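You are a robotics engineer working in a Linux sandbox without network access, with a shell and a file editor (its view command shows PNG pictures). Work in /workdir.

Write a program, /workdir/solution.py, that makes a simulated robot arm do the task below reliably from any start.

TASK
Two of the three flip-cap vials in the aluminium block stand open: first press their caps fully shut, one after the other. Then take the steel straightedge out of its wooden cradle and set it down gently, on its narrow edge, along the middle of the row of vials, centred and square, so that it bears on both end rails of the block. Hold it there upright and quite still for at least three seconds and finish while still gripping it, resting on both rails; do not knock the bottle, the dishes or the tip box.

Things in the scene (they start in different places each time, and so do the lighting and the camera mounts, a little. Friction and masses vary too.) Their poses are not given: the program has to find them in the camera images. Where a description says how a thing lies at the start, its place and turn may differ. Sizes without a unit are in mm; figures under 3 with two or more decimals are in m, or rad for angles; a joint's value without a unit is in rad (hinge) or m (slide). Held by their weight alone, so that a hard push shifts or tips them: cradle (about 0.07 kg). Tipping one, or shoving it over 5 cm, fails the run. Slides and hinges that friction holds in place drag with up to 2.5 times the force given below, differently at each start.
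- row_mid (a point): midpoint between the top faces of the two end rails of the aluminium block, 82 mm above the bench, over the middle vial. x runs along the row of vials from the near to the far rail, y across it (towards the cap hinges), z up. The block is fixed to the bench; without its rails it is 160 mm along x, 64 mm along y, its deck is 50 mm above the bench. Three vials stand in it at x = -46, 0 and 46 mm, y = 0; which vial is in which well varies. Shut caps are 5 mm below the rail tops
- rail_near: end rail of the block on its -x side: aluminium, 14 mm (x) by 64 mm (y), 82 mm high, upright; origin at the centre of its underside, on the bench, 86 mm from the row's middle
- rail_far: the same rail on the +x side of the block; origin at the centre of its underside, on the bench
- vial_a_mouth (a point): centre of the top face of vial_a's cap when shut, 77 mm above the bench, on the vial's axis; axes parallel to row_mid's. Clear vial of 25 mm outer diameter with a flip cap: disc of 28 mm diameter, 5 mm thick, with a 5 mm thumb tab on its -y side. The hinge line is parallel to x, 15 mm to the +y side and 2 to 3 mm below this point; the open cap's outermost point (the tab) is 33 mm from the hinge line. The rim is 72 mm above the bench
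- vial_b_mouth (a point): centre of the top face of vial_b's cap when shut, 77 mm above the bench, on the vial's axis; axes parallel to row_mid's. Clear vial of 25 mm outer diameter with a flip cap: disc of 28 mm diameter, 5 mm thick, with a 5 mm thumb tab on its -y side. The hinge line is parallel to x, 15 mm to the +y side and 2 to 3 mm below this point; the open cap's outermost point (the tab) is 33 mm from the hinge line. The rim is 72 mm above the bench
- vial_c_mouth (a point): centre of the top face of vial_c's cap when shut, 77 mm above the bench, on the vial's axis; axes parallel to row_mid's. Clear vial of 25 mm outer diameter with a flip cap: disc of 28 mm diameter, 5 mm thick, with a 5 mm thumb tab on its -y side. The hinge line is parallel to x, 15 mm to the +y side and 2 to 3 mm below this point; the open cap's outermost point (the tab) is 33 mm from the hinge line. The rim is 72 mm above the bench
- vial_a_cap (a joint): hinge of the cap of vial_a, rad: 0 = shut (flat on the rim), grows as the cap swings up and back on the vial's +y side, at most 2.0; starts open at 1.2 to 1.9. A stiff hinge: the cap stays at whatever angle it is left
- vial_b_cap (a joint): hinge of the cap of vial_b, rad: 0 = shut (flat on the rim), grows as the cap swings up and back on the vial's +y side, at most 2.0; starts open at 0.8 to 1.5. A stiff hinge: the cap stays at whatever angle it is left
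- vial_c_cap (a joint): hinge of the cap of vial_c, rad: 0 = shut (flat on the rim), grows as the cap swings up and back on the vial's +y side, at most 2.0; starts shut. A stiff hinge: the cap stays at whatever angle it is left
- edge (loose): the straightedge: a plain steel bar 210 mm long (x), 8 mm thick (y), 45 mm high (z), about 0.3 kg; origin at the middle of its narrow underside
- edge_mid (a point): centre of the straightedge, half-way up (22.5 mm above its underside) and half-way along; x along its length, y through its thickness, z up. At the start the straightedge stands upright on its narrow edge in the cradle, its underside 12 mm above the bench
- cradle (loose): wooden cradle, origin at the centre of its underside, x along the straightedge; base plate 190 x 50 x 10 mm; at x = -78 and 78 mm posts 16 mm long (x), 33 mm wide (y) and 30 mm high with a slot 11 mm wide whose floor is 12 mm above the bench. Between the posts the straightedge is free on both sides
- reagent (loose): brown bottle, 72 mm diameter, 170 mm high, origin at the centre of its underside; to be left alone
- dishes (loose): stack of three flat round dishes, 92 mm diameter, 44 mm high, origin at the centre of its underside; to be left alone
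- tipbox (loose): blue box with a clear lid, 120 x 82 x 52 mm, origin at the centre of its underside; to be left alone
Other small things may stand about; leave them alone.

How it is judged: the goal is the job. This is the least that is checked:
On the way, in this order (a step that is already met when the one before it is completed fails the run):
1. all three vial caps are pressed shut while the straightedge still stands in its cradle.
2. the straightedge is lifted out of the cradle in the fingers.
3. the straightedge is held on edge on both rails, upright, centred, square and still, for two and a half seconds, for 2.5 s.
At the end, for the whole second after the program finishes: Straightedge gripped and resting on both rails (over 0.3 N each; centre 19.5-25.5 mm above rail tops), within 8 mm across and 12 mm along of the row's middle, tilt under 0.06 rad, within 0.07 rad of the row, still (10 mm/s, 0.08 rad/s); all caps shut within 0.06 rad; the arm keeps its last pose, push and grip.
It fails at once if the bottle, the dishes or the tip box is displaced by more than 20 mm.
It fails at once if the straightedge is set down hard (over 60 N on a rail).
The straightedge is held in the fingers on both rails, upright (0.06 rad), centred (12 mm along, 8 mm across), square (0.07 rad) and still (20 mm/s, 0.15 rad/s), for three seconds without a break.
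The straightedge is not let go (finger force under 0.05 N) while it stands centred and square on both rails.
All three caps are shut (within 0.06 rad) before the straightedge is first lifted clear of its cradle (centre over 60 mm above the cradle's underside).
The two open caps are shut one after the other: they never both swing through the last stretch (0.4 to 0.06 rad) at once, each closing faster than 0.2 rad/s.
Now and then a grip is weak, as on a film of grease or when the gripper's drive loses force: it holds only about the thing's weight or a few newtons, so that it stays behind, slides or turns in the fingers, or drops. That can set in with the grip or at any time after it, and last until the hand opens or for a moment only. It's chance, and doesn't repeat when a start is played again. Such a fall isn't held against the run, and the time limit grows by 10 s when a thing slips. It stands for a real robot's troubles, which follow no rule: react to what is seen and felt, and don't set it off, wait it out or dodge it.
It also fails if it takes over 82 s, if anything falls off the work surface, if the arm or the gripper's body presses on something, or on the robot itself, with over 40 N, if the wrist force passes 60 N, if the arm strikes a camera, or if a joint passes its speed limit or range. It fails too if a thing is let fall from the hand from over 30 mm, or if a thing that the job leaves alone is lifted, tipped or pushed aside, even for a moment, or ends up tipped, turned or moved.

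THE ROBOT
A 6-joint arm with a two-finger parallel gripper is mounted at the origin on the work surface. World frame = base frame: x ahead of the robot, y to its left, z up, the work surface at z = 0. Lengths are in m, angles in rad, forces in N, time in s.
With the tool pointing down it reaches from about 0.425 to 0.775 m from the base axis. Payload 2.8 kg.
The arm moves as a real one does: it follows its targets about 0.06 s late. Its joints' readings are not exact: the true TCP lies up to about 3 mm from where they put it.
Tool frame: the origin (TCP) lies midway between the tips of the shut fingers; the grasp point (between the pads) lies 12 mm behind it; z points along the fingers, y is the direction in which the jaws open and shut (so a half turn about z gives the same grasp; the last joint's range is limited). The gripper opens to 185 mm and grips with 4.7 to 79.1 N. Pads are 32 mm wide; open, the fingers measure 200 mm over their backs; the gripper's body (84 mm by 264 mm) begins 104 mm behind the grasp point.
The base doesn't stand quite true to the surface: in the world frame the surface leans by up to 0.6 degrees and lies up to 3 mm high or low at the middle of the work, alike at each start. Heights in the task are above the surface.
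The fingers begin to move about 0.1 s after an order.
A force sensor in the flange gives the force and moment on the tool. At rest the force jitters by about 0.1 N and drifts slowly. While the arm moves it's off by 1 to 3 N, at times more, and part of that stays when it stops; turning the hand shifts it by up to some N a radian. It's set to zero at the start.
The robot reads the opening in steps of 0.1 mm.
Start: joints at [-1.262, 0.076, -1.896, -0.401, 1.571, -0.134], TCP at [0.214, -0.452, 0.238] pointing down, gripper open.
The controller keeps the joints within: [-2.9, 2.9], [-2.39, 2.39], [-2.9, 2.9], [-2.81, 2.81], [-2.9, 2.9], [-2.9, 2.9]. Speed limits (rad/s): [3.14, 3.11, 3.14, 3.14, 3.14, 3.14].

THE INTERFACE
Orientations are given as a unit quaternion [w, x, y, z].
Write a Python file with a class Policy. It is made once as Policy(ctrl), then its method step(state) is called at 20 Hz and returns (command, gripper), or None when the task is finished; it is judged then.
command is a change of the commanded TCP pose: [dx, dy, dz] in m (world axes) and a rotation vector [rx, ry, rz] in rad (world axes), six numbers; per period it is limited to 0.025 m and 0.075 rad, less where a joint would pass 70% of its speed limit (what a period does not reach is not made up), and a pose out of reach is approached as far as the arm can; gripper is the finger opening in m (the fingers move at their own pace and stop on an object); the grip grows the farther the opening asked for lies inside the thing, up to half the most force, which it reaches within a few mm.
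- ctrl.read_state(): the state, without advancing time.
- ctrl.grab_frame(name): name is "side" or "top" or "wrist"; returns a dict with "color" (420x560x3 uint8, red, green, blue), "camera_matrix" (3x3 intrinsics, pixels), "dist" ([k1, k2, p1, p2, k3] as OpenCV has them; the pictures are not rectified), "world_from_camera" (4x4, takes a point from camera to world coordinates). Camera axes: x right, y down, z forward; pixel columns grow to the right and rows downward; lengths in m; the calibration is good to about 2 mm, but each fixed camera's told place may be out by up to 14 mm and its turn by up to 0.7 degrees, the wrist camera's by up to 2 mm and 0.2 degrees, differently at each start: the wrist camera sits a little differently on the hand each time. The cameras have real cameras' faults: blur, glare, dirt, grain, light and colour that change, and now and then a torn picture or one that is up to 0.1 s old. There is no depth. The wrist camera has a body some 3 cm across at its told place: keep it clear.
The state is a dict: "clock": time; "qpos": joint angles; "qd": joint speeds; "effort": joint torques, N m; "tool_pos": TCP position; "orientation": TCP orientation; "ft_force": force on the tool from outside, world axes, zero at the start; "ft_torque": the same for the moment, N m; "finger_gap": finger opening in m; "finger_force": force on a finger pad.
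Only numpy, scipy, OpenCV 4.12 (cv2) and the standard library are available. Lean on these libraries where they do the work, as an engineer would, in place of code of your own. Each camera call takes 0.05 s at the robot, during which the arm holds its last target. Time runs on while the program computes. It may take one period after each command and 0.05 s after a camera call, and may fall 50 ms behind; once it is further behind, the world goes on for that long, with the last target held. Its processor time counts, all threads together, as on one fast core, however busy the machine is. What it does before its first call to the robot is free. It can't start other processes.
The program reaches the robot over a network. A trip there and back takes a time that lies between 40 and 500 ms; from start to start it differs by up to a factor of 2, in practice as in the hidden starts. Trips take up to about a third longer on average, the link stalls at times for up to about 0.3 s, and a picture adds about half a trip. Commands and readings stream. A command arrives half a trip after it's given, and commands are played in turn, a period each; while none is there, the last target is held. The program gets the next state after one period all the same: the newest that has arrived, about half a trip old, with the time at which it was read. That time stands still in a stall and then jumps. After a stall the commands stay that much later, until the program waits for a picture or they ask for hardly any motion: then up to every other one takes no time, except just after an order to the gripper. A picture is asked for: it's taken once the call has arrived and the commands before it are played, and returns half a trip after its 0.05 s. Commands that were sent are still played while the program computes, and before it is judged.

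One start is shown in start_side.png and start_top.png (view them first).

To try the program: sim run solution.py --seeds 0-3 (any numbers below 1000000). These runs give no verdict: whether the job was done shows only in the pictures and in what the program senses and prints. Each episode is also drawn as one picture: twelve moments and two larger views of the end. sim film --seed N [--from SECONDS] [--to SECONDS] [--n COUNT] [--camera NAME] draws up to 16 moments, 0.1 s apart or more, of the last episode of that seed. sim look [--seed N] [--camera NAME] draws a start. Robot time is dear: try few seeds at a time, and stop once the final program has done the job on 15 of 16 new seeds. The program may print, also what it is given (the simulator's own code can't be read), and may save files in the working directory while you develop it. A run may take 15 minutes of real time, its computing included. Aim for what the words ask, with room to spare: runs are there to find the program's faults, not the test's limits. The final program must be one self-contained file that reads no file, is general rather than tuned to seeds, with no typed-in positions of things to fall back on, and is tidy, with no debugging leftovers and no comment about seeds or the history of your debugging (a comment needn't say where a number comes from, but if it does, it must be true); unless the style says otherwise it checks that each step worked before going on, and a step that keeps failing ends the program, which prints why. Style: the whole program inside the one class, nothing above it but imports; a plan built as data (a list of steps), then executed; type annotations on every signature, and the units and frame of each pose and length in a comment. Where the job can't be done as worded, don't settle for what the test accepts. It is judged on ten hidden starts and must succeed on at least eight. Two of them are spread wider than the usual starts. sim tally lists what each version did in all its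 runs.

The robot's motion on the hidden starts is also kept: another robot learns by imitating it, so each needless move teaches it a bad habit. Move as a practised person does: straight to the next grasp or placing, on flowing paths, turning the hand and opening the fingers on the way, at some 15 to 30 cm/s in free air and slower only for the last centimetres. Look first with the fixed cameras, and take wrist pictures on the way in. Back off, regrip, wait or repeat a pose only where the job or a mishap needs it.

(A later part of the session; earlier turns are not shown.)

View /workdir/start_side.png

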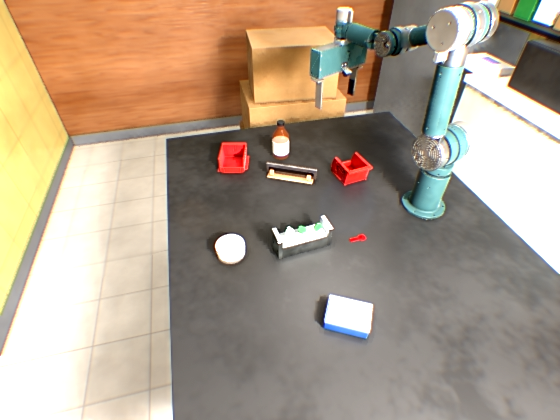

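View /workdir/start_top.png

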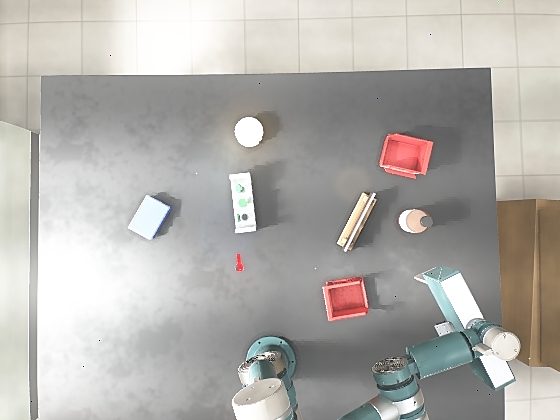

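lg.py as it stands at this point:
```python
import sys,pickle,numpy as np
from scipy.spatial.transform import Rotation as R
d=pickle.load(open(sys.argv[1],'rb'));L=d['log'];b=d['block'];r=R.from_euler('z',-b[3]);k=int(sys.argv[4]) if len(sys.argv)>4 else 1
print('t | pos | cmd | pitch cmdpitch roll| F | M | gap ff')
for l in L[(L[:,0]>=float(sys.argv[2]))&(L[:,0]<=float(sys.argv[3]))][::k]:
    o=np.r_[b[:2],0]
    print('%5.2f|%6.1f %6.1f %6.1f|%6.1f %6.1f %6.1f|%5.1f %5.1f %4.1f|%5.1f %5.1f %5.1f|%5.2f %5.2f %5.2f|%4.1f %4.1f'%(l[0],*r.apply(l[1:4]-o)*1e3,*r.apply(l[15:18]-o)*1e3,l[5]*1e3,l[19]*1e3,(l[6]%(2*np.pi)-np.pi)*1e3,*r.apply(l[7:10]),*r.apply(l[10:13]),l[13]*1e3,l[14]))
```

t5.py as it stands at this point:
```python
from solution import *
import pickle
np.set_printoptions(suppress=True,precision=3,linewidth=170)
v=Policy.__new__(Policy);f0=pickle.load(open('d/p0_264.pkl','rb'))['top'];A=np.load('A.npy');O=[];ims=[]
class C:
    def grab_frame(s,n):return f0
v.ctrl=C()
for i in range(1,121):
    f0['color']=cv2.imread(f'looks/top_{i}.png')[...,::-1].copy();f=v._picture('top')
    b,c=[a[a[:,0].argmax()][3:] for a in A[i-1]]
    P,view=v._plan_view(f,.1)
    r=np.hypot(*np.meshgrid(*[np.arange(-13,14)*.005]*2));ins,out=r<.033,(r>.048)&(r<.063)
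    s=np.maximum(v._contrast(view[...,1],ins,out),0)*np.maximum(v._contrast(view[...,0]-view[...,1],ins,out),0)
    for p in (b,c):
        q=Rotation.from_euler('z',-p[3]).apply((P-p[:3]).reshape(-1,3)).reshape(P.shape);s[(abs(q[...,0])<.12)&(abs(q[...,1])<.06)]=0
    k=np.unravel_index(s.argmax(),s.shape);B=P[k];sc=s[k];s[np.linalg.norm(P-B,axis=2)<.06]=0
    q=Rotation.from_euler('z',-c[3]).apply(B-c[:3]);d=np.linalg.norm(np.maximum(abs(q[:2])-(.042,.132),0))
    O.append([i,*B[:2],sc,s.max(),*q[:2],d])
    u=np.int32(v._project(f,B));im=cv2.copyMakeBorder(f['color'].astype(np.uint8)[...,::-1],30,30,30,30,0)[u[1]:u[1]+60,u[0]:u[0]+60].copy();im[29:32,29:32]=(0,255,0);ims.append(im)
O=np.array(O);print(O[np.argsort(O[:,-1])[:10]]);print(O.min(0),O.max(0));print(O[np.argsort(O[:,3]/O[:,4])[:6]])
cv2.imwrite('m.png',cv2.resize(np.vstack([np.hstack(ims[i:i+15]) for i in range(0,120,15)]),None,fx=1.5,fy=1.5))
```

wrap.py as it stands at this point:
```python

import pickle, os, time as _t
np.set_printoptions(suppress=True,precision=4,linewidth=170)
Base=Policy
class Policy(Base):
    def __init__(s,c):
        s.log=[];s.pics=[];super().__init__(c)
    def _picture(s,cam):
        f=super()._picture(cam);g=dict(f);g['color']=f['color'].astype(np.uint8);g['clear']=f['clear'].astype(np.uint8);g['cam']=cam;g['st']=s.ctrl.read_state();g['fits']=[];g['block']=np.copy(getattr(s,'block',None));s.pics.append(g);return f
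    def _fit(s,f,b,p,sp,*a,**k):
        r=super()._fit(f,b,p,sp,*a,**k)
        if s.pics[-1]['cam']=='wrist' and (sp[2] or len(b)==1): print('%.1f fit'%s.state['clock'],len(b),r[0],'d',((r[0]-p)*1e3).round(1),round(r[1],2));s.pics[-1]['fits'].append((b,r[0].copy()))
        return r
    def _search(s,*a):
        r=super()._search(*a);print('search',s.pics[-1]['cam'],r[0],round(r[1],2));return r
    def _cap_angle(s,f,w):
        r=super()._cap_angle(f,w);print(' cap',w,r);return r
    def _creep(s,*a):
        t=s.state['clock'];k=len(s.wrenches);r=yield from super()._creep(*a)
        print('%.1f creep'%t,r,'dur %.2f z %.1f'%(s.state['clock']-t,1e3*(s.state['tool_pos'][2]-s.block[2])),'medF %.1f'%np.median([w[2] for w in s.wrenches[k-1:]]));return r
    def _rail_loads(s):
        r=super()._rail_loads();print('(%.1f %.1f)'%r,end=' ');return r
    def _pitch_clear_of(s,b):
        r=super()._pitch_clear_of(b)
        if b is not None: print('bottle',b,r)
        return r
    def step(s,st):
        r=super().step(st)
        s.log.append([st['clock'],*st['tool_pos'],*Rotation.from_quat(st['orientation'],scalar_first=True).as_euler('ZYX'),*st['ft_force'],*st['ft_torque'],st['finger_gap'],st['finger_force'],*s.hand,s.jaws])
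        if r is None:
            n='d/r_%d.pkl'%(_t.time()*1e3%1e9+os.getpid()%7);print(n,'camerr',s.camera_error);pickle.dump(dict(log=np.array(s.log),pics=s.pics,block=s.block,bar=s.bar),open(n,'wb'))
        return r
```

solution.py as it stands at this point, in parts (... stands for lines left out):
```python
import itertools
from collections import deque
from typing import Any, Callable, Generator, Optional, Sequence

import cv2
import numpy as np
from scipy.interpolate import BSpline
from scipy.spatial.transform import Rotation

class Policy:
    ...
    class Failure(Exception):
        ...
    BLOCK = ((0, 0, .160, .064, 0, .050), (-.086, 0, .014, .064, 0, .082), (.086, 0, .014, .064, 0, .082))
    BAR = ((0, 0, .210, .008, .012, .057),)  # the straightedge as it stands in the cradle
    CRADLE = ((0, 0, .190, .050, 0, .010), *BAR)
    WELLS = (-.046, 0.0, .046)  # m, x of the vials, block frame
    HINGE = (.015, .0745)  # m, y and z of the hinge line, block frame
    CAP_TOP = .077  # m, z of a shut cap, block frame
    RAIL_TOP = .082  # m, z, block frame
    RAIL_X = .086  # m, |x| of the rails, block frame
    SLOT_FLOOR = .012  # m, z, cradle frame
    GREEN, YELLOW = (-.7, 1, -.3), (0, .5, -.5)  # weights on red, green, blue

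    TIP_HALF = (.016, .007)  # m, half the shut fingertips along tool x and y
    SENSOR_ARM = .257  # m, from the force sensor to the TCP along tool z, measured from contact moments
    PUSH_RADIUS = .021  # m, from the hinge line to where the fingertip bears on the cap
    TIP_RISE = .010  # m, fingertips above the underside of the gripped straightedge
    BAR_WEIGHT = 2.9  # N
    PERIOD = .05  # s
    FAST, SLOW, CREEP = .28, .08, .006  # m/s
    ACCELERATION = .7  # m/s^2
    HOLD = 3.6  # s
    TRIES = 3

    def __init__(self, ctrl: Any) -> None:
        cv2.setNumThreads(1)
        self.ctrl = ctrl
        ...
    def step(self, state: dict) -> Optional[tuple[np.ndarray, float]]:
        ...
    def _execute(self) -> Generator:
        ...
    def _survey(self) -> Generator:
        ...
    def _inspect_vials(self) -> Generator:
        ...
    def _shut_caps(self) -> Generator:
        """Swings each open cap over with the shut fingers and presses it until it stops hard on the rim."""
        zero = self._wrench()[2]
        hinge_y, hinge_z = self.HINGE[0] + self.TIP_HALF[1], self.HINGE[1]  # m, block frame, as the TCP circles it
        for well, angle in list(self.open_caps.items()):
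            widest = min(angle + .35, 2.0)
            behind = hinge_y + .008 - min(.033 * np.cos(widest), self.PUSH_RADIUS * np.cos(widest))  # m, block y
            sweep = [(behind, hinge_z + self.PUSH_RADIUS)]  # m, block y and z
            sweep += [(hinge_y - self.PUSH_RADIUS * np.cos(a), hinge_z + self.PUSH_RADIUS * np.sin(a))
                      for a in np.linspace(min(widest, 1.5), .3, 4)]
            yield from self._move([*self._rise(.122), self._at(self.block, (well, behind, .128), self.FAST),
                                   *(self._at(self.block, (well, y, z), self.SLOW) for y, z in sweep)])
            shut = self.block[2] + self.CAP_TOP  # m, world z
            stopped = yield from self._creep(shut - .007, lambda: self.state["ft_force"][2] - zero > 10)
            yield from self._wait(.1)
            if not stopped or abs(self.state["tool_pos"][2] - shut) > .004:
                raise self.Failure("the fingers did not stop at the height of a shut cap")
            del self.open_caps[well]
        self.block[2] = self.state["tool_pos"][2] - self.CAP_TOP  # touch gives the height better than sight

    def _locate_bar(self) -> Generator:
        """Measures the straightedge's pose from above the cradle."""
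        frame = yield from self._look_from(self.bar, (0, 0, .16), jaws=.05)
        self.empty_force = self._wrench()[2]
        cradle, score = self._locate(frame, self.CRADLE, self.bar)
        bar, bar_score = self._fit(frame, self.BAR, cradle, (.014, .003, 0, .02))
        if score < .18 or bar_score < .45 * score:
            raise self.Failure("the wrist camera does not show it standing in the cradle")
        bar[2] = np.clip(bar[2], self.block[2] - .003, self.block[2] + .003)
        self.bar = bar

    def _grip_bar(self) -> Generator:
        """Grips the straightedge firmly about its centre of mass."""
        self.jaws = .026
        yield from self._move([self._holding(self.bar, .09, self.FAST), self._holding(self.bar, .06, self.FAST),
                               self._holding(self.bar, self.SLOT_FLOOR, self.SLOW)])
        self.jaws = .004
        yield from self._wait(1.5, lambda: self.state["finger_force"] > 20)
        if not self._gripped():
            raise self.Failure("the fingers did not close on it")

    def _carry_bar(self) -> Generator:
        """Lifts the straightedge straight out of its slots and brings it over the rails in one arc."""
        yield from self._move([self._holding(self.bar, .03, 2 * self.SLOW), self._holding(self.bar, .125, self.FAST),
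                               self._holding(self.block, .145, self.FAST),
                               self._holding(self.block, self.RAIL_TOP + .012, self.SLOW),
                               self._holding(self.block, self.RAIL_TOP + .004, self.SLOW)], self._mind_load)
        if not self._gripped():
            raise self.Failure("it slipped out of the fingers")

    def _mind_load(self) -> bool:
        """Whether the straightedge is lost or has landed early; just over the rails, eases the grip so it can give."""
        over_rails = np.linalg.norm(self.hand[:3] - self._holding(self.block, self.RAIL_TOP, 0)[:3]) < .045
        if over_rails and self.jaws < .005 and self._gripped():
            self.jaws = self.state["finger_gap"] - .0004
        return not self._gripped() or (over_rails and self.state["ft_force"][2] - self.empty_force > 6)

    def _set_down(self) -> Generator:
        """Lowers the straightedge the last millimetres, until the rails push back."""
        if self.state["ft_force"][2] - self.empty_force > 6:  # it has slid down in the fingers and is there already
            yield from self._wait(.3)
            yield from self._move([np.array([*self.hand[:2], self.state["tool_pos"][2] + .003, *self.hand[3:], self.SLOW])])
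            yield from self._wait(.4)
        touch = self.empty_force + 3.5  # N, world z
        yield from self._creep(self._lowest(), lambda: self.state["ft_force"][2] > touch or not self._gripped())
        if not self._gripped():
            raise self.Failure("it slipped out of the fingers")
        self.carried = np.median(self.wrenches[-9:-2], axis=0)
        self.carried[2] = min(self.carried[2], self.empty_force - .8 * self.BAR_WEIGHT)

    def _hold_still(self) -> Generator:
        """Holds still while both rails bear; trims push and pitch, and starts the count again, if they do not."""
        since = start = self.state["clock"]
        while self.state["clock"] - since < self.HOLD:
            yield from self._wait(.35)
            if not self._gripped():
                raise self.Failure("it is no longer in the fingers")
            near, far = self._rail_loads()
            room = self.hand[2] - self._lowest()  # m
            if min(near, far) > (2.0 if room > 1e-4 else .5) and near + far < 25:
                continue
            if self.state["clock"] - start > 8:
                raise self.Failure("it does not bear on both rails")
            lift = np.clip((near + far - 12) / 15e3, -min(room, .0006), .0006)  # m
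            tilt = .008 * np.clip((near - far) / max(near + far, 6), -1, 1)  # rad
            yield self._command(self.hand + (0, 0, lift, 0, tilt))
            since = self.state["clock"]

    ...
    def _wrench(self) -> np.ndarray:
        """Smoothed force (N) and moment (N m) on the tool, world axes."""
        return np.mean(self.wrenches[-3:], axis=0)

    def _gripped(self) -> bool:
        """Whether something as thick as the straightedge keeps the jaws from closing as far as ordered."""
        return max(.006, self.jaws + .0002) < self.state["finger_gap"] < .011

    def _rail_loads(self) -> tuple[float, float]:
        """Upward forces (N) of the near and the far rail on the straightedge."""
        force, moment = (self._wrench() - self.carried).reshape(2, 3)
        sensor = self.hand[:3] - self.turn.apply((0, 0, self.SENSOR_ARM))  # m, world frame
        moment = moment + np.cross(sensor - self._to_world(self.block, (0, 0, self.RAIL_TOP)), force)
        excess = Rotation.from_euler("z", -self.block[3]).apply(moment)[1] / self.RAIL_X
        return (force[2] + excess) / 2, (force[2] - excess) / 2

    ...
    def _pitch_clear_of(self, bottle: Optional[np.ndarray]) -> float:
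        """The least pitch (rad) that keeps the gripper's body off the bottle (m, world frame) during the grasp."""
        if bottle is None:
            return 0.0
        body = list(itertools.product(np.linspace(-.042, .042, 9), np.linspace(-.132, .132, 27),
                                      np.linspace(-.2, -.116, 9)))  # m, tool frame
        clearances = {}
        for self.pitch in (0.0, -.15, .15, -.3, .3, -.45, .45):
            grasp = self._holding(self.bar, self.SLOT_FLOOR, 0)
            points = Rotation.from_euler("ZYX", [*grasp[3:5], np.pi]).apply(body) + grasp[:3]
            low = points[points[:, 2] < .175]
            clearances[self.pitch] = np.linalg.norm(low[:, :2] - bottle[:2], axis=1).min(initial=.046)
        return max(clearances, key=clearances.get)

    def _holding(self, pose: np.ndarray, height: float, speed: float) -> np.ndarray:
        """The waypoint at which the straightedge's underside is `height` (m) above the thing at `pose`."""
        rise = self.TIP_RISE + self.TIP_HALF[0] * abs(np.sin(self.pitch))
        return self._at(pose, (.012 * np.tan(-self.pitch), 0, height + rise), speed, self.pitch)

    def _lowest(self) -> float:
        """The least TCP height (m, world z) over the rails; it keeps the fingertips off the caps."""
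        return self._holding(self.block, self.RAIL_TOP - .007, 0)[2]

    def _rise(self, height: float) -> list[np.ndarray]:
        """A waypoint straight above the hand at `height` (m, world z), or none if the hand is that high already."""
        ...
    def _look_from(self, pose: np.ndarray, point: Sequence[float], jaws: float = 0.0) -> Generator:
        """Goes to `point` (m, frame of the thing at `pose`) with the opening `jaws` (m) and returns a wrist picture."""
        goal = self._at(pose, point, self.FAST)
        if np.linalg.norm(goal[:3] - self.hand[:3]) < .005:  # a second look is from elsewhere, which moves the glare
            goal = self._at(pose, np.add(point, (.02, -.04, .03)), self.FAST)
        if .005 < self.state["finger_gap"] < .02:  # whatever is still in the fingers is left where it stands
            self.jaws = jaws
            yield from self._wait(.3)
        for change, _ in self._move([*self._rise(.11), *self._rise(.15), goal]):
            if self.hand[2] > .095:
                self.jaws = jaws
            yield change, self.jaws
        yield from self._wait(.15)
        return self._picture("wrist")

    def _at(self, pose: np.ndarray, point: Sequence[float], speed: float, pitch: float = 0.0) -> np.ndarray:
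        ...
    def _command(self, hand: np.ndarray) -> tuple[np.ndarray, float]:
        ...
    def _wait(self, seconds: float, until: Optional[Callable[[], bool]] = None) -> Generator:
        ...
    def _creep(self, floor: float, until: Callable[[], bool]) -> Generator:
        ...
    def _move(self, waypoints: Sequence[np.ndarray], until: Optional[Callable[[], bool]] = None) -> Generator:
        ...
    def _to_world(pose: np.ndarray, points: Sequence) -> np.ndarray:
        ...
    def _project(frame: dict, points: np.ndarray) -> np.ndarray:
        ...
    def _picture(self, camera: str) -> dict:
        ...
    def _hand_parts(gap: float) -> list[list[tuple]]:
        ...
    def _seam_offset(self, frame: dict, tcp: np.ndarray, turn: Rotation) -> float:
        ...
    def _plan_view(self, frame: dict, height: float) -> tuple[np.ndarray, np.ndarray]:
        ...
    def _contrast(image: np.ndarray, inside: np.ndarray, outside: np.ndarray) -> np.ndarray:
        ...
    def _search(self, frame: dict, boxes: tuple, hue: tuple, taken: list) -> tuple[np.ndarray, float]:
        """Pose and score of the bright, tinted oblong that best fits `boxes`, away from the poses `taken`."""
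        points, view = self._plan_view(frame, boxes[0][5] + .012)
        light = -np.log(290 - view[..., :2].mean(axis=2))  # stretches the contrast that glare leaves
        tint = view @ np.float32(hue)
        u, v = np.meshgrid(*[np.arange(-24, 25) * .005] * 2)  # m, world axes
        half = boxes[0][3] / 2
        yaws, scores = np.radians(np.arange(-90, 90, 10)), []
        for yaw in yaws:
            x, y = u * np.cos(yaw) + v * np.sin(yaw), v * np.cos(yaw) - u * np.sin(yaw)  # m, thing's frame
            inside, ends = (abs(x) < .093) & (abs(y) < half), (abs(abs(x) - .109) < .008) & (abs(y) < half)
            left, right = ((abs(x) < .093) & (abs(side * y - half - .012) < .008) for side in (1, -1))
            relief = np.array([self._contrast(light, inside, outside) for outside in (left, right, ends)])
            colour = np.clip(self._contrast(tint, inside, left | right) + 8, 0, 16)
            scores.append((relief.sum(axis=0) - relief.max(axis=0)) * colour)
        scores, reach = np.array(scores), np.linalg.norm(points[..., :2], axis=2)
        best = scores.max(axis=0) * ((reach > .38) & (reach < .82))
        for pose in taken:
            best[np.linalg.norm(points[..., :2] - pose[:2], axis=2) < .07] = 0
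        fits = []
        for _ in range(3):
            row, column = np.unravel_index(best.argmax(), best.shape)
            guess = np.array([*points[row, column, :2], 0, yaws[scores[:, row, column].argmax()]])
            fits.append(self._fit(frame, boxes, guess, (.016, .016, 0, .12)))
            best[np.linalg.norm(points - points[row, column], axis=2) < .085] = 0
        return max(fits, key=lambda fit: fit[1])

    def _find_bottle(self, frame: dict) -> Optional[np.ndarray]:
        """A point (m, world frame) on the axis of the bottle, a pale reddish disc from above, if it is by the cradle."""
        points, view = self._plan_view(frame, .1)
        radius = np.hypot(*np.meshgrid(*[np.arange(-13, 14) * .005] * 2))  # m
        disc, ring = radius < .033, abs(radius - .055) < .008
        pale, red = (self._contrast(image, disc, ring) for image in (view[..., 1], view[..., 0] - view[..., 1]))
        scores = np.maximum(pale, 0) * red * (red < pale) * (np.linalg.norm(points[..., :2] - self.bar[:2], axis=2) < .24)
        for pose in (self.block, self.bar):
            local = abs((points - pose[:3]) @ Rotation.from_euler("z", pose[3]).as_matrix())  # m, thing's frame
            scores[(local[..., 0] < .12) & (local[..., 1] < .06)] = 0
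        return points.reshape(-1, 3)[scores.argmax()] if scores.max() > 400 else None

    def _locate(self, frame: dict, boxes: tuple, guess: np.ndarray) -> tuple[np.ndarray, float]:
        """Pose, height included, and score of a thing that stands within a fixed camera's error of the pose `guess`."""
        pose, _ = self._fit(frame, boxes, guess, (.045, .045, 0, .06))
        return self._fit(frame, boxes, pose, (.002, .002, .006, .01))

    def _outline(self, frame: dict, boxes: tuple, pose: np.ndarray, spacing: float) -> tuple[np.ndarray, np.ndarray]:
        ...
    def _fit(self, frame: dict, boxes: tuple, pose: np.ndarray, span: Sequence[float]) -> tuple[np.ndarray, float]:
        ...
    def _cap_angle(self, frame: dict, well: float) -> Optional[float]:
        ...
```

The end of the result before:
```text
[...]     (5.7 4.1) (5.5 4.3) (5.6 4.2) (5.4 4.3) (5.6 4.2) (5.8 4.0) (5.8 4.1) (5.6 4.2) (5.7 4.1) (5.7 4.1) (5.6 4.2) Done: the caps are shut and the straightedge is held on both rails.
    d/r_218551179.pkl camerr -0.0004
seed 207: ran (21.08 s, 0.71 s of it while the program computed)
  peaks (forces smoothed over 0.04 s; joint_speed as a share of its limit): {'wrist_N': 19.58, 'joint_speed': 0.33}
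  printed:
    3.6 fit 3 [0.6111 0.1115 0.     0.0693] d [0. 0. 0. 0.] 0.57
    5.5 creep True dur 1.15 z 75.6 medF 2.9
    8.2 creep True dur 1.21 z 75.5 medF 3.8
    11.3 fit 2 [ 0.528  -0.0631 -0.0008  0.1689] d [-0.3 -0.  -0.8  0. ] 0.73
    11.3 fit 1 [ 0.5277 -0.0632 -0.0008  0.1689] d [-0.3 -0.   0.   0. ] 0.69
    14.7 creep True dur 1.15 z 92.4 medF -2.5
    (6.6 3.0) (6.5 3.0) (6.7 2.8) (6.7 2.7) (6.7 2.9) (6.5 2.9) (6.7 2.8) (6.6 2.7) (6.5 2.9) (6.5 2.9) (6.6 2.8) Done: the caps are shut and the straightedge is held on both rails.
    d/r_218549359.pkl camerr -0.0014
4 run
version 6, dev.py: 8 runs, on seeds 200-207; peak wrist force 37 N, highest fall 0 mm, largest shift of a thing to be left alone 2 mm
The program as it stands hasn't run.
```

```bash
cd /workdir; python3 lg.py d/r_218557774.pkl 13.6 16.3 2; python3 lg.py d/r_218532923.pkl 6 7.1;python3 lg.py d/r_218532923.pkl 8.9 9.9; cat > t5.py <<'E'
from solution import *
import pickle
np.set_printoptions(suppress=True,precision=2,linewidth=170)
v=Policy.__new__(Policy);f0=pickle.load(open('d/p0_264.pkl','rb'))['top'];O=[]
class C:
    def grab_frame(s,n):return f0
v.ctrl=C()
for i in range(1,121):
    f0['color']=cv2.imread(f'looks/top_{i}.png')[...,::-1].copy();f=v._picture('top')
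    P,view=v._plan_view(f,.1);x,y=np.meshgrid(*[np.arange(-13,14)*.005]*2)
    r=np.hypot(x,y);ins,out=r<.033,abs(r-.055)<.008
    pale=v._contrast(view[...,1],ins,out);red=v._contrast(view[...,0]-view[...,1],ins,out)
    s=np.maximum(pale,0)*red*(red<pale);o=[i]
    for m in ((P[...,0]>.32)&(P[...,0]<.53)&(P[...,1]<-.345)&(P[...,1]>-.54),(P[...,0]>.56)&(P[...,1]<-.34)|(P[...,0]<.3)&(abs(P[...,1]+.2)<.12)):
        k=np.unravel_index((s*m).argmax(),s.shape);o+=[pale[k],red[k],red[k]/pale[k]]
    O.append(o)
print(np.percentile(O,[0,2,10,50,90,98,100],axis=0))
E
python3 t5.py;  p=$(sim film --seed 205 --from 13.4 --to 18.9 --n 12 --camera wrist | awk '{print $2}'); cp $p b.png
```

View /workdir/b.png

```text
t | pos | cmd | pitch cmdpitch roll| F | M | gap ff
13.61|  99.6 -420.7   35.4|  99.7 -420.3   29.5|450.2 450.0  2.1|  0.6   1.2  -1.5|-0.14 -0.68 -0.04|26.0  0.0
13.71|  99.7 -421.0   30.5|  99.7 -420.3   29.5|449.8 450.0  1.0|  0.4   1.2  -1.9|-0.13 -0.66 -0.02|26.0  0.0
13.81| 100.3 -421.0   30.4|  99.7 -420.3   29.5|448.0 450.0  0.4|  0.5   1.0  -0.5|-0.12 -0.61 -0.03|26.0  0.0
13.91| 100.5 -420.8   30.5|  99.7 -420.3   29.5|447.6 450.0  0.2|  0.5   0.5  -0.5|-0.13 -0.62 -0.03|15.8  0.0
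14.01| 100.5 -420.8   30.5|  99.7 -420.3   30.4|447.3 450.0 -0.2|  0.4   0.6   2.4|-0.11 -0.29  0.03| 7.9 39.5
14.11| 100.5 -420.8   30.4|  99.7 -420.3   37.4|447.2 450.0 -0.2| -0.2   0.6   5.7|-0.02  0.14  0.03| 7.9 39.5
14.21|  99.9 -420.6   30.8|  99.7 -420.3   51.4|448.9 450.0 -0.1|  2.0   0.2  -2.4|-0.28 -1.02  0.02| 7.9 19.9
14.31|  95.8 -419.3   37.1|  99.7 -420.3   69.4|459.9 450.0  1.2| -0.4   1.4  -3.7|-0.23 -0.72 -0.02| 7.9 18.2
14.40|  96.4 -419.5   52.3|  99.7 -420.3   88.0|458.1 450.0  1.1| -0.8   1.5  -3.4|-0.15 -0.72 -0.04| 7.9 18.2
14.51|  97.9 -420.0   74.1|  99.7 -420.3   96.0|453.9 450.0  0.5|  0.6   1.4  -1.1|-0.13 -0.61 -0.03| 4.8  0.0
14.61|  99.5 -420.5   92.3|  99.7 -420.3  103.0|448.7 450.0 -0.1|  0.3   1.2   0.8|-0.11 -0.48 -0.03| 4.1  0.0
14.71| 100.1 -420.7   98.9|  99.7 -420.3  116.7|446.8 450.0 -0.3|  1.0   0.4  -0.7|-0.14 -0.65 -0.02| 7.1  0.0
14.81|  97.2 -419.7  104.7|  99.7 -420.3  127.9|457.1 450.0  0.9| -0.3   0.9  -2.9|-0.15 -0.69 -0.02|22.9  0.0
14.91|  98.1 -420.1  119.0|  99.8 -420.3  133.6|454.6 446.1  0.6|  0.7   0.9   0.3|-0.13 -0.59 -0.03|41.4  0.0
15.01| 100.1 -420.7  130.3| 100.0 -420.4  138.8|447.7 425.5 -0.2|  0.5   1.0   0.7|-0.13 -0.60 -0.03|48.9  0.0
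15.10| 100.5 -420.8  135.7| 100.5 -420.5  143.4|440.3 389.5 -1.1|  0.5   0.8  -0.8|-0.13 -0.59 -0.03|49.9  0.0
15.21| 101.7 -421.2  141.8| 101.1 -420.6  147.5|411.1 339.2 -4.5|  1.7   0.5  -1.3|-0.13 -0.62 -0.03|50.0  0.0
15.31| 102.3 -420.6  146.5| 101.8 -420.8  150.8|369.7 283.6 -5.2|  0.8   0.3  -1.2|-0.12 -0.55 -0.02|50.0  0.0
15.41| 103.0 -419.5  150.6| 102.5 -420.9  153.4|316.5 227.9 -5.0|  0.6   0.6  -0.8|-0.07 -0.46 -0.03|50.0  0.0
15.50| 103.3 -419.1  153.8| 103.2 -421.1  155.6|265.6 172.0 -4.9| -0.4   1.2   0.2|-0.06 -0.37 -0.02|50.0  0.0
15.61| 104.1 -419.2  156.5| 103.9 -421.2  157.4|205.0 116.2 -4.7|  0.1   0.8  -0.3|-0.04 -0.30 -0.03|50.0  0.0
15.71| 104.8 -419.4  158.5| 104.6 -421.3  158.9|149.2  66.3 -4.5|  0.8   1.0  -0.1|-0.02 -0.22 -0.02|50.0  0.0
15.81| 105.3 -419.4  160.1| 105.0 -421.4  159.8| 95.0  30.2 -4.3| -0.3   1.6  -0.3|-0.01 -0.14 -0.02|50.0  0.0
15.91| 105.2 -419.4  160.9| 105.3 -421.5  160.3| 51.7   8.2 -4.0| -0.2   1.1  -0.1| 0.02 -0.05 -0.03|50.0  0.0
16.00| 105.3 -419.4  161.4| 105.4 -421.5  160.5| 23.6   0.6 -3.8| -0.2   0.9  -0.6| 0.01 -0.01 -0.02|50.0  0.0
16.11| 105.4 -419.4  161.4| 105.4 -421.5  160.5|  6.4   0.0 -3.3| -0.6   1.4  -0.2| 0.05  0.02 -0.02|50.0  0.0
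16.20| 106.0 -419.9  161.6| 105.4 -421.5  160.5| -0.2   0.0 -2.3| -0.5   0.9   0.1| 0.03  0.01 -0.02|50.0  0.0
t | pos | cmd | pitch cmdpitch roll| F | M | gap ff
 6.03| -45.9    1.1   78.0| -46.0    1.9   75.5| -1.9   0.0 -0.2| -2.4  -1.0   0.6| 0.03 -0.02  0.03| 0.4  0.1
 6.08| -45.8    1.1   77.8| -46.0    1.9   75.3| -2.2   0.0 -0.3| -4.1  -1.5   2.5|-0.06  0.44  0.01| 0.4  1.0
 6.12| -45.8    1.0   77.5| -46.0    1.9   75.1| -2.1   0.0 -0.6| -3.7  -1.5   3.0|-0.15  0.37  0.02| 0.4  1.0
 6.17| -45.8    0.9   77.2| -46.0    1.9   74.9| -2.1   0.0 -0.9| -3.6  -2.3   2.9|-0.26  0.39  0.01| 0.4  1.1
 6.22| -45.8    0.8   76.7| -46.0    1.9   74.6| -2.0   0.0 -1.2| -3.8  -3.1   2.7|-0.41  0.39  0.01| 0.4  1.1
 6.28| -45.8    0.8   76.5| -46.0    1.9   74.3| -2.0   0.0 -1.2| -3.4  -2.8   2.9|-0.39  0.28  0.02| 0.4  1.1
 6.33| -45.7    0.8   76.3| -46.0    1.9   74.1| -2.1   0.0 -1.2| -3.2  -3.0   2.8|-0.39  0.29  0.02| 0.4  1.1
 6.38| -45.7    0.8   76.2| -46.0    1.9   73.8| -2.1   0.0 -1.2| -3.2  -3.1   2.7|-0.37  0.30  0.01| 0.4  1.1
 6.42| -45.7    0.8   76.0| -46.0    1.9   73.6| -2.2   0.0 -1.2| -3.4  -3.0   2.7|-0.36  0.31  0.02| 0.4  1.1
 6.47| -45.7    0.8   75.9| -46.0    1.9   73.5| -2.3   0.0 -1.2| -3.5  -2.5   2.8|-0.39  0.28  0.02| 0.4  1.1
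 6.53| -45.6    0.8   75.6| -46.0    1.9   73.3| -2.4   0.0 -1.2| -3.4  -2.9   2.9|-0.42  0.26  0.03| 0.4  1.1
 6.58| -45.6    0.8   75.4| -46.0    1.9   73.0| -2.4   0.0 -1.2| -3.2  -3.3   2.9|-0.47  0.21  0.03| 0.4  1.2
 6.62| -45.6    0.8   75.2| -46.0    1.9   72.8| -2.6   0.0 -1.2| -7.3  -4.3   9.5|-0.83  1.36  0.05| 0.4  4.5
 6.67| -45.5    0.8   75.1| -46.0    1.9   72.8| -2.9   0.0 -1.1|-11.0  -5.5  14.6|-1.08  2.37  0.07| 0.4  7.1
 6.72| -45.5    0.8   75.1| -46.0    1.9   72.8| -3.2   0.0 -1.1|-12.1  -5.8  15.7|-1.13  2.62  0.06| 0.4  7.6
 6.78| -45.5    0.8   75.1| -46.0    1.9   73.9| -3.5   0.0 -1.1|-14.4  -6.3  18.7|-1.29  3.20  0.08| 0.4  9.2
 6.83| -45.5    0.8   75.0| -46.0    2.0   76.3| -3.8   0.0 -1.0|-17.1  -7.2  21.8|-1.45  3.84  0.10| 0.4 10.9
 6.88| -45.4    0.8   75.0| -45.8    2.1   80.7| -4.0   0.0 -1.0|-19.7  -7.7  25.4|-1.63  4.51  0.10| 0.4 12.6
 6.92| -45.4    0.8   74.9| -45.5    2.4   86.8| -4.3   0.0 -0.9|-22.4  -8.6  29.2|-1.79  5.19  0.12| 0.4 14.4
 6.97| -45.4    0.8   74.9| -44.5    3.2   94.6| -4.5   0.0 -0.9|-22.7  -8.3  30.0|-1.81  5.30  0.11| 0.4 14.9
 7.03| -45.4    0.8   74.9| -42.6    4.9  103.6| -4.5   0.0 -0.9|-22.7  -8.6  30.2|-1.82  5.30  0.12| 0.4 15.0
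 7.08| -45.6    0.8   75.1| -39.8    7.3  111.0| -3.8   0.0 -0.9| -1.8  -3.7  11.1|-0.51  0.13  0.02| 0.4  5.7
t | pos | cmd | pitch cmdpitch roll| F | M | gap ff
 8.93|   0.9    0.4   78.1|   0.0    1.9   75.9| -3.5   0.0 -0.9| -0.8  -3.4   3.2|-0.47 -0.39  0.04| 0.4  1.3
 8.97|   0.8    0.3   77.8|   0.0    1.9   75.6| -3.4   0.0 -1.0| -0.9  -3.2   3.5|-0.47 -0.35  0.04| 0.4  1.3
 9.03|   0.8    0.3   77.5|   0.0    1.9   75.4| -3.2   0.0 -1.1| -0.3  -3.5   3.3|-0.51 -0.40  0.03| 0.4  1.3
 9.07|   0.7    0.3   77.2|   0.0    1.9   75.1| -3.0   0.0 -1.1| -0.4  -3.0   3.2|-0.46 -0.42  0.04| 0.4  1.3
 9.12|   0.7    0.3   76.8|   0.0    1.9   74.8| -2.8   0.0 -1.1| -0.3  -3.1   2.8|-0.45 -0.43  0.04| 0.4  1.3
 9.18|   0.6    0.3   76.5|   0.0    1.9   74.5| -2.7   0.0 -1.2| -0.5  -3.0   3.2|-0.46 -0.44  0.04| 0.4  1.4
 9.22|   0.6    0.3   76.1|   0.0    1.9   74.2| -2.5   0.0 -1.2| -0.6  -3.2   3.0|-0.46 -0.43  0.04| 0.4  1.4
 9.28|   0.5    0.3   75.8|   0.0    1.9   73.9| -2.4   0.0 -1.2| -0.6  -3.1   3.3|-0.46 -0.42  0.04| 0.4  1.4
 9.32|   0.5    0.3   75.5|   0.0    1.9   73.6| -2.3   0.0 -1.2| -0.6  -2.9   3.2|-0.48 -0.40  0.04| 0.4  1.4
 9.38|   0.5    0.3   75.2|   0.0    1.9   73.3| -2.2   0.0 -1.3| -1.6  -3.7   6.4|-0.62 -0.11  0.04| 0.4  3.2
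 9.42|   0.5    0.3   75.1|   0.0    1.9   73.3| -2.6   0.0 -1.2| -7.6  -5.2  13.0|-0.99  1.48  0.07| 0.4  6.3
 9.47|   0.6    0.3   75.0|   0.0    1.9   73.3| -3.0   0.0 -1.2|-10.5  -6.0  16.5|-1.19  2.23  0.08| 0.4  8.1
 9.52|   0.6    0.3   75.0|  -0.0    1.9   74.2| -3.3   0.0 -1.2|-12.8  -6.5  19.5|-1.32  2.81  0.09| 0.4  9.6
 9.57|   0.6    0.3   75.0|   0.0    1.9   76.8| -3.5   0.0 -1.1|-14.1  -6.6  21.7|-1.41  3.19  0.11| 0.4 10.6
 9.62|   0.6    0.3   75.0|   0.0    1.9   81.1| -3.5   0.0 -1.1|-14.3  -7.0  21.6|-1.41  3.20  0.11| 0.4 10.6
 9.68|   0.6    0.3   75.0|   0.0    1.9   87.3| -3.5   0.0 -1.1|-14.3  -6.8  21.5|-1.41  3.19  0.10| 0.4 10.6
 9.72|   0.4    0.3   75.1|   0.0    1.9   95.1| -3.0   0.0 -1.1|  0.6  -3.3   7.7|-0.50 -0.62  0.04| 0.4  4.1
 9.78|  -1.8    0.0   75.2|   0.0    1.9  104.7|  3.3   0.0 -2.0| -3.3  -1.9  -0.1| 0.01 -0.08  0.02| 0.4  0.0
 9.82|  -4.5   -0.4   77.0|   0.0    1.9  113.4| 11.4   0.0 -3.4| -3.0  -1.4  -2.0| 0.04  0.01  0.02| 0.4  0.0
 9.87|  -5.5   -0.5   81.2|   0.0    1.9  120.4| 14.5   0.0 -4.0| -2.1  -1.8  -1.6| 0.06 -0.02  0.02| 0.4  0.0
[[  1.    55.37   3.32   0.04   1.1    0.06   0.01]
 [  3.38  58.94   7.43   0.08   1.49   0.12   0.04]
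 [ 12.9   66.77  12.3    0.14   2.23   0.48   0.16]
 [ 60.5   86.28  18.38   0.21   6.65   4.57   0.82]
 [108.1   99.9   22.77   0.31  25.65  23.08   0.96]
 [117.62 105.39  24.9    0.41  36.61  32.65   1.  ]
 [120.   113.07  26.27   0.45  38.17  36.57   1.  ]]
```

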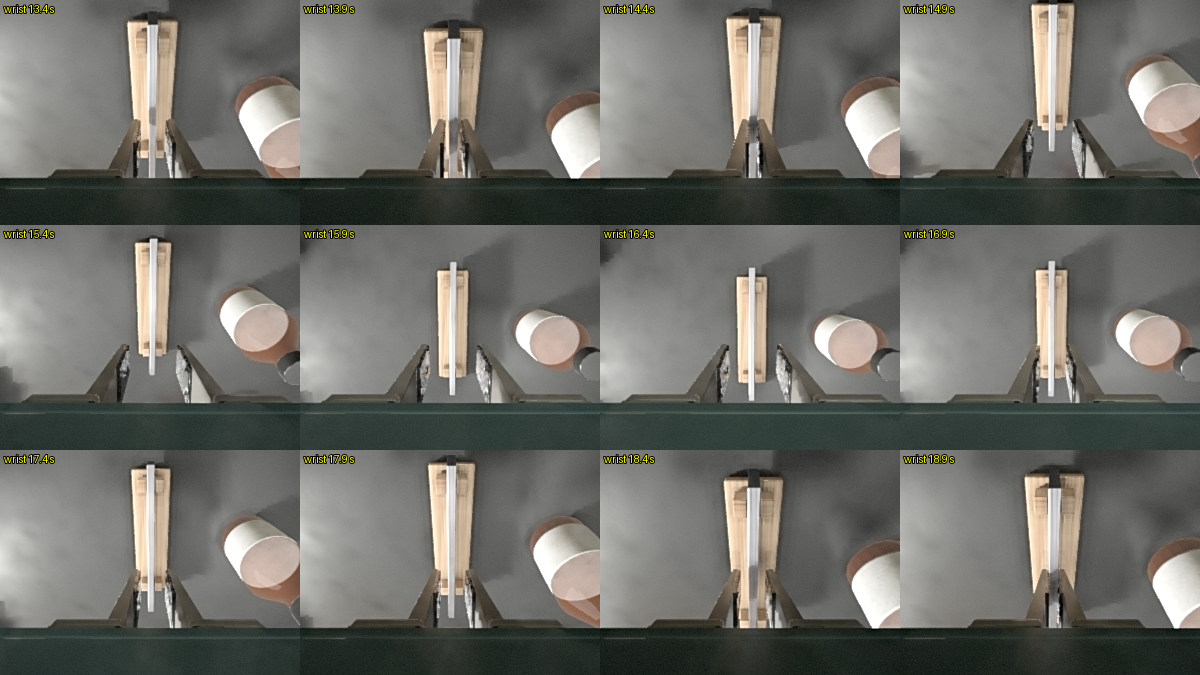

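```bash
cd /workdir; python3 - <<'E'
import pickle,glob,numpy as np
S=[];
for n in glob.glob('d/r_*'):
    d=pickle.load(open(n,'rb'));S+=[p['st'] for p in d['pics']];L=d['log'];m=(L[:,13]>.007)&(L[:,13]<.0081)
    u,c=np.unique(L[m,14].round(),return_counts=True);print(n[4:],u[c>2],end='; ')
for n in glob.glob('d/w_*'): S+=[p['st'] for p in pickle.load(open(n,'rb'))['w']]
A=[];b=[]
for s in S:
    q=s['qpos'];p=s['tool_pos'];A+=[[np.sin(q[1]),np.sin(q[1]-q[2]),1,0],[np.cos(q[1]),np.cos(q[1]-q[2]),0,1]];b+=[p[0]*np.cos(q[0])+p[1]*np.sin(q[0]),p[2]]
x=np.linalg.lstsq(A,b);print('\n',x[:2],-p[0]*np.sin(q[0])+p[1]*np.cos(q[0]))
E
```

```text
218549359.pkl [19. 40.]; 216891485.pkl [ 2. 37. 40.]; 217229132.pkl [19. 40.]; 218557774.pkl [18. 19. 40.]; 218551173.pkl [19. 27. 40.]; 217807960.pkl [19. 40.]; 218532923.pkl [19. 37. 40.]; 217229347.pkl [19. 40.]; 217753051.pkl [19. 40.]; 217228983.pkl [19. 40.]; 218532227.pkl [19. 40.]; 217769243.pkl [19. 40.]; 217824252.pkl [19. 40.]; 218531358.pkl [19. 40.]; 218531390.pkl [19. 40.]; 218551179.pkl [19. 40.]; 216892216.pkl [ 0.  1. 37. 40.]; 217230783.pkl [19. 40.]; 217730690.pkl [19. 40.]; 217788691.pkl [19. 40.]; 
 (array([ 0.36508172,  0.27555713,  0.21398676, -0.01780561]), array([3.10924812e-05])) 0.06720961900586975
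```

```bash
cd /workdir; python3 - <<'E'
s=open('solution.py').read()
def rep(a,b):
    global s
    assert s.count(a)==1,a
    s=s.replace(a,b)
def between(a,b,new):
    global s
    i=s.index(a);j=s.index(b,i);s=s[:i]+new+s[j:]
rep("from collections import deque\n","")
rep("    BAR_WEIGHT = 2.9  # N\n","    BAR_WEIGHT = 2.9  # N\n    FIRM = 30.0  # N, least pad force of a sound, full grip\n    REACH = .775  # m, from the base axis, tool pointing down\n")
rep('''- zero > 10)
            yield from self._wait(.1)
''','''- zero > 9)
''')
rep("min(widest, 1.5), .3, 4)","min(widest, 1.5), .28, 4)")
between("    def _locate_bar(","    def _hold_still(",'''    def _locate_bar(self) -> Generator:
        """Measures the straightedge's pose from above the cradle, unless it is still between the fingers."""
        if self._gripped():
            self.jaws = .02
            yield from self._wait(1.0, lambda: self.state["finger_gap"] > .018)
            return
        frame = yield from self._look_from(self.bar, (0, 0, .16), jaws=.05)
        self.empty_force = self._wrench()[2]
        cradle, score = self._locate(frame, self.CRADLE, self.bar)
        bar, bar_score = self._fit(frame, self.BAR, cradle, (.014, .003, 0, .02))
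        if score < .18 or bar_score < .45 * score:
            raise self.Failure("the wrist camera does not show it standing in the cradle")
        self.bar = bar

    def _grip_bar(self) -> Generator:
        """Grips the straightedge firmly about its centre of mass."""
        self.jaws = .026
        above = [self._holding(self.bar, height, self.FAST) for height in (.09, .06)]
        yield from self._move([*(point for point in above if point[2] < self.hand[2]),
                               self._holding(self.bar, self.SLOT_FLOOR, self.SLOW)])
        self.jaws = 0.0
        yield from self._wait(.2)
        self.empty_force = np.median(self.wrenches[-6:], axis=0)[2]
        yield from self._wait(1.0, lambda: self.state["finger_force"] > self.FIRM)
        if not self._gripped() or self.state["finger_force"] < self.FIRM:
            raise self.Failure("the fingers have no firm hold of it")

    def _carry_bar(self) -> Generator:
        """Lifts the straightedge straight out of its slots and brings it to just over the rails in one arc."""
        out_of_slots = self._holding(self.bar, .04, self.SLOW)
        seated = self._holding(self.block, self.RAIL_TOP, 0)
        path = [out_of_slots, self._holding(self.bar, .125, self.FAST), self._holding(self.block, .145, self.FAST),
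                *(self._holding(self.block, self.RAIL_TOP + gap, self.SLOW) for gap in (.012, .004))]
        for command in self._move(path):
            yield command
            self._require_grip()
            firm = self.state["finger_force"] > self.FIRM
            if not firm and self.hand[2] < out_of_slots[2]:
                self._ease_grip()
                yield from self._move([self._holding(self.bar, self.SLOT_FLOOR + .002, self.SLOW)], self._landed)
                raise self.Failure("the grip went weak, so it was put back")
            if firm and np.linalg.norm(self.hand[:3] - seated[:3]) < .035:
                self._ease_grip()
            if self.jaws > 0 and self._landed():
                return

    def _set_down(self) -> Generator:
        """Lowers the straightedge the last millimetres, until the rails push back."""
        if self._landed():  # early, so it has slid in the fingers: unload it, to weigh it hanging free
            yield from self._wait(.2)
            yield from self._move(self._rise(self.state["tool_pos"][2] + .003))
            yield from self._wait(.4)
        touch = self.empty_force + 3.5  # N, world z
        yield from self._creep(self._lowest(), lambda: self.state["ft_force"][2] > touch)
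        self._require_grip()
        self.carried = np.median(self.wrenches[-10:-3], axis=0)
        self.carried[2] = min(self.carried[2], self.empty_force - self.BAR_WEIGHT / 2)

''')
rep("        self.empty_force = self._wrench()[2]\n        cradle","        cradle")
rep('''            if not self._gripped():
                raise self.Failure("it is no longer in the fingers")
''','''            self._require_grip()
''')
rep("    def _rail_loads(",'''    def _require_grip(self) -> None:
        """Fails the step if the straightedge is gone."""
        if not self._gripped():
            raise self.Failure("it slipped out of the fingers")

    def _ease_grip(self) -> None:
        """Eases the grip, so that the straightedge gives in the fingers rather than bear down hard."""
        self.jaws = self.state["finger_gap"] - .0004

    def _landed(self) -> bool:
        """Whether something pushes the hand up by more than the sensor errs while moving."""
        return self.state["ft_force"][2] - self.empty_force > 6

    def _rail_loads(''')
between("        clearances = {}","    def _lowest(",'''        farthest = max(np.linalg.norm(pose[:2]) for pose in (self.bar, self.block))  # m, from the base axis
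        clearances = {}  # m, from the bottle's axis, capped at what is enough
        for pitch in (0.0, -.15, .15, -.3, .3, -.45, .45):
            if pitch <= 0 or farthest + .36 * np.sin(pitch) < self.REACH:  # leaning outward costs reach
                grasp = self._holding(self.bar, self.SLOT_FLOOR, 0, pitch)
                points = Rotation.from_euler("ZYX", [*grasp[3:5], np.pi]).apply(body) + grasp[:3]
                low = points[points[:, 2] < .175]
                clearances[pitch] = np.linalg.norm(low[:, :2] - bottle[:2], axis=1).min(initial=.046)
        return max(clearances, key=clearances.get)

    def _holding(self, pose: np.ndarray, height: float, speed: float, pitch: Optional[float] = None) -> np.ndarray:
        """The waypoint at which the straightedge's underside is `height` (m) above the thing at `pose`."""
        pitch = self.pitch if pitch is None else pitch
        rise = self.TIP_RISE + self.TIP_HALF[0] * abs(np.sin(pitch))  # m, TCP above the underside
        return self._at(pose, (-.012 * np.tan(pitch), 0, height + rise), speed, pitch)

''')
between('        if .005 < self.state["finger_gap"] < .02',"        for change, _","")
between('        """A point (m, world frame) on the axis',"        points, view",'        """The place (m, world frame) of the bottle, a pale reddish disc from above, if it is near the cradle."""\n')
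between("        scores = np.maximum(pale, 0)","        for pose in (self.block",'''        near = np.linalg.norm(points[..., :2] - self.bar[:2], axis=2) < .24
        scores = pale * red * (near & (pale > 48) & (red > .06 * pale) & (red < .55 * pale))
''')
rep("scores.max() > 400","scores.max() > 300")
rep("        return self._fit(frame, boxes, pose, (.002, .002, .006, .01))\n",'''        pose, _ = self._fit(frame, boxes, pose, (.002, .002, .006, .01))
        pose[2] *= .6  # one view tells the height only a little better than the bench's nominal z = 0 does
        return self._fit(frame, boxes, pose, (.001, .001, 0, .005))
''')
open('solution.py','w').write(s)
w=open('wrap.py').read().replace("(sp[2] or len(b)==1)","(sp[0]==.001 or len(b)==1)");open('wrap.py','w').write(w)
E
cat > inj1.py <<'E'
P1=Policy
class Policy(P1):
    def _grip_bar(s):
        s.bar[2]+=.018
        yield from super()._grip_bar()
        s.bar[2]-=.018
E
cat > inj2.py <<'E'
P1=Policy
class Policy(P1):
    def _grip_bar(s):
        s.pitch=.15
        yield from super()._grip_bar()
    def _carry_bar(s):
        yield from s._move([s._holding(s.bar,.07,.1)])
        s.pitch=0
        yield from s._move([s._holding(s.bar,.075,.1)])
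        s.bar[2]+=.03
        yield from super()._carry_bar()
E
for k in 1 2; do cat solution.py wrap.py inj$k.py > inject.py; sim run inject.py --seeds 20$((k+7)) | grep -v -e search -e ' cap '; done
```

```text
seed 208: ran (23.86 s, 0.85 s of it while the program computed)
  peaks (forces smoothed over 0.04 s; joint_speed as a share of its limit): {'wrist_N': 40.3, 'joint_speed': 0.28}
  printed:
    4.0 fit 3 [ 0.4967  0.2882 -0.0011  0.0425] d [ 0.3 -0.3  0.   3.1] 0.73
    5.8 creep True dur 1.15 z 75.8 medF 3.0
    8.5 creep True dur 1.20 z 75.8 medF 2.9
    12.2 fit 2 [ 0.615  -0.0712 -0.0002  0.6457] d [ 0.  0. -0.  0.] 0.71
    12.2 fit 1 [ 0.6153 -0.0703 -0.0002  0.6431] d [ 0.3  0.9  0.  -2.7] 0.67
    17.4 creep True dur 1.30 z 107.9 medF -3.1
    (4.1 5.7) (4.1 5.7) (4.0 5.9) (3.9 5.9) (4.1 5.6) (4.2 5.7) (4.1 5.7) (4.1 5.7) (4.3 5.6) (4.1 5.7) (4.1 5.7) Done: the caps are shut and the straightedge is held on both rails.
    d/r_219084565.pkl camerr 0.001
seed 208 drawn, picture: /workdir/pics/film_28_208.png
1 run
seed 209: ran (23.3 s, 0.78 s of it while the program computed)
  peaks (forces smoothed over 0.04 s; joint_speed as a share of its limit): {'wrist_N': 19.38, 'joint_speed': 0.19}
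  printed:
    2.5 fit 3 [ 0.5522 -0.2227  0.     -0.4916] d [0. 0. 0. 0.] 0.65
    4.5 creep True dur 0.90 z 77.5 medF 3.6
    6.8 creep True dur 0.95 z 77.6 medF 3.5
    10.7 fit 2 [ 0.5849  0.265  -0.001  -0.0205] d [-0.5  0.   0.   0. ] 0.68
    10.7 fit 1 [ 0.5833  0.265  -0.001  -0.0205] d [-1.6  0.   0.   0. ] 0.6
    17.2 creep True dur 0.90 z 95.8 medF 1.0
    (4.5 4.8) (4.6 4.7) (4.5 4.8) (4.4 4.7) (4.6 4.7) (4.6 4.7) (4.9 4.3) (4.6 4.6) (4.6 4.7) (4.6 4.6) (4.7 4.5) Done: the caps are shut and the straightedge is held on both rails.
    d/r_219101002.pkl camerr -0.001
seed 209 drawn, picture: /workdir/pics/film_29_209.png
1 run
```

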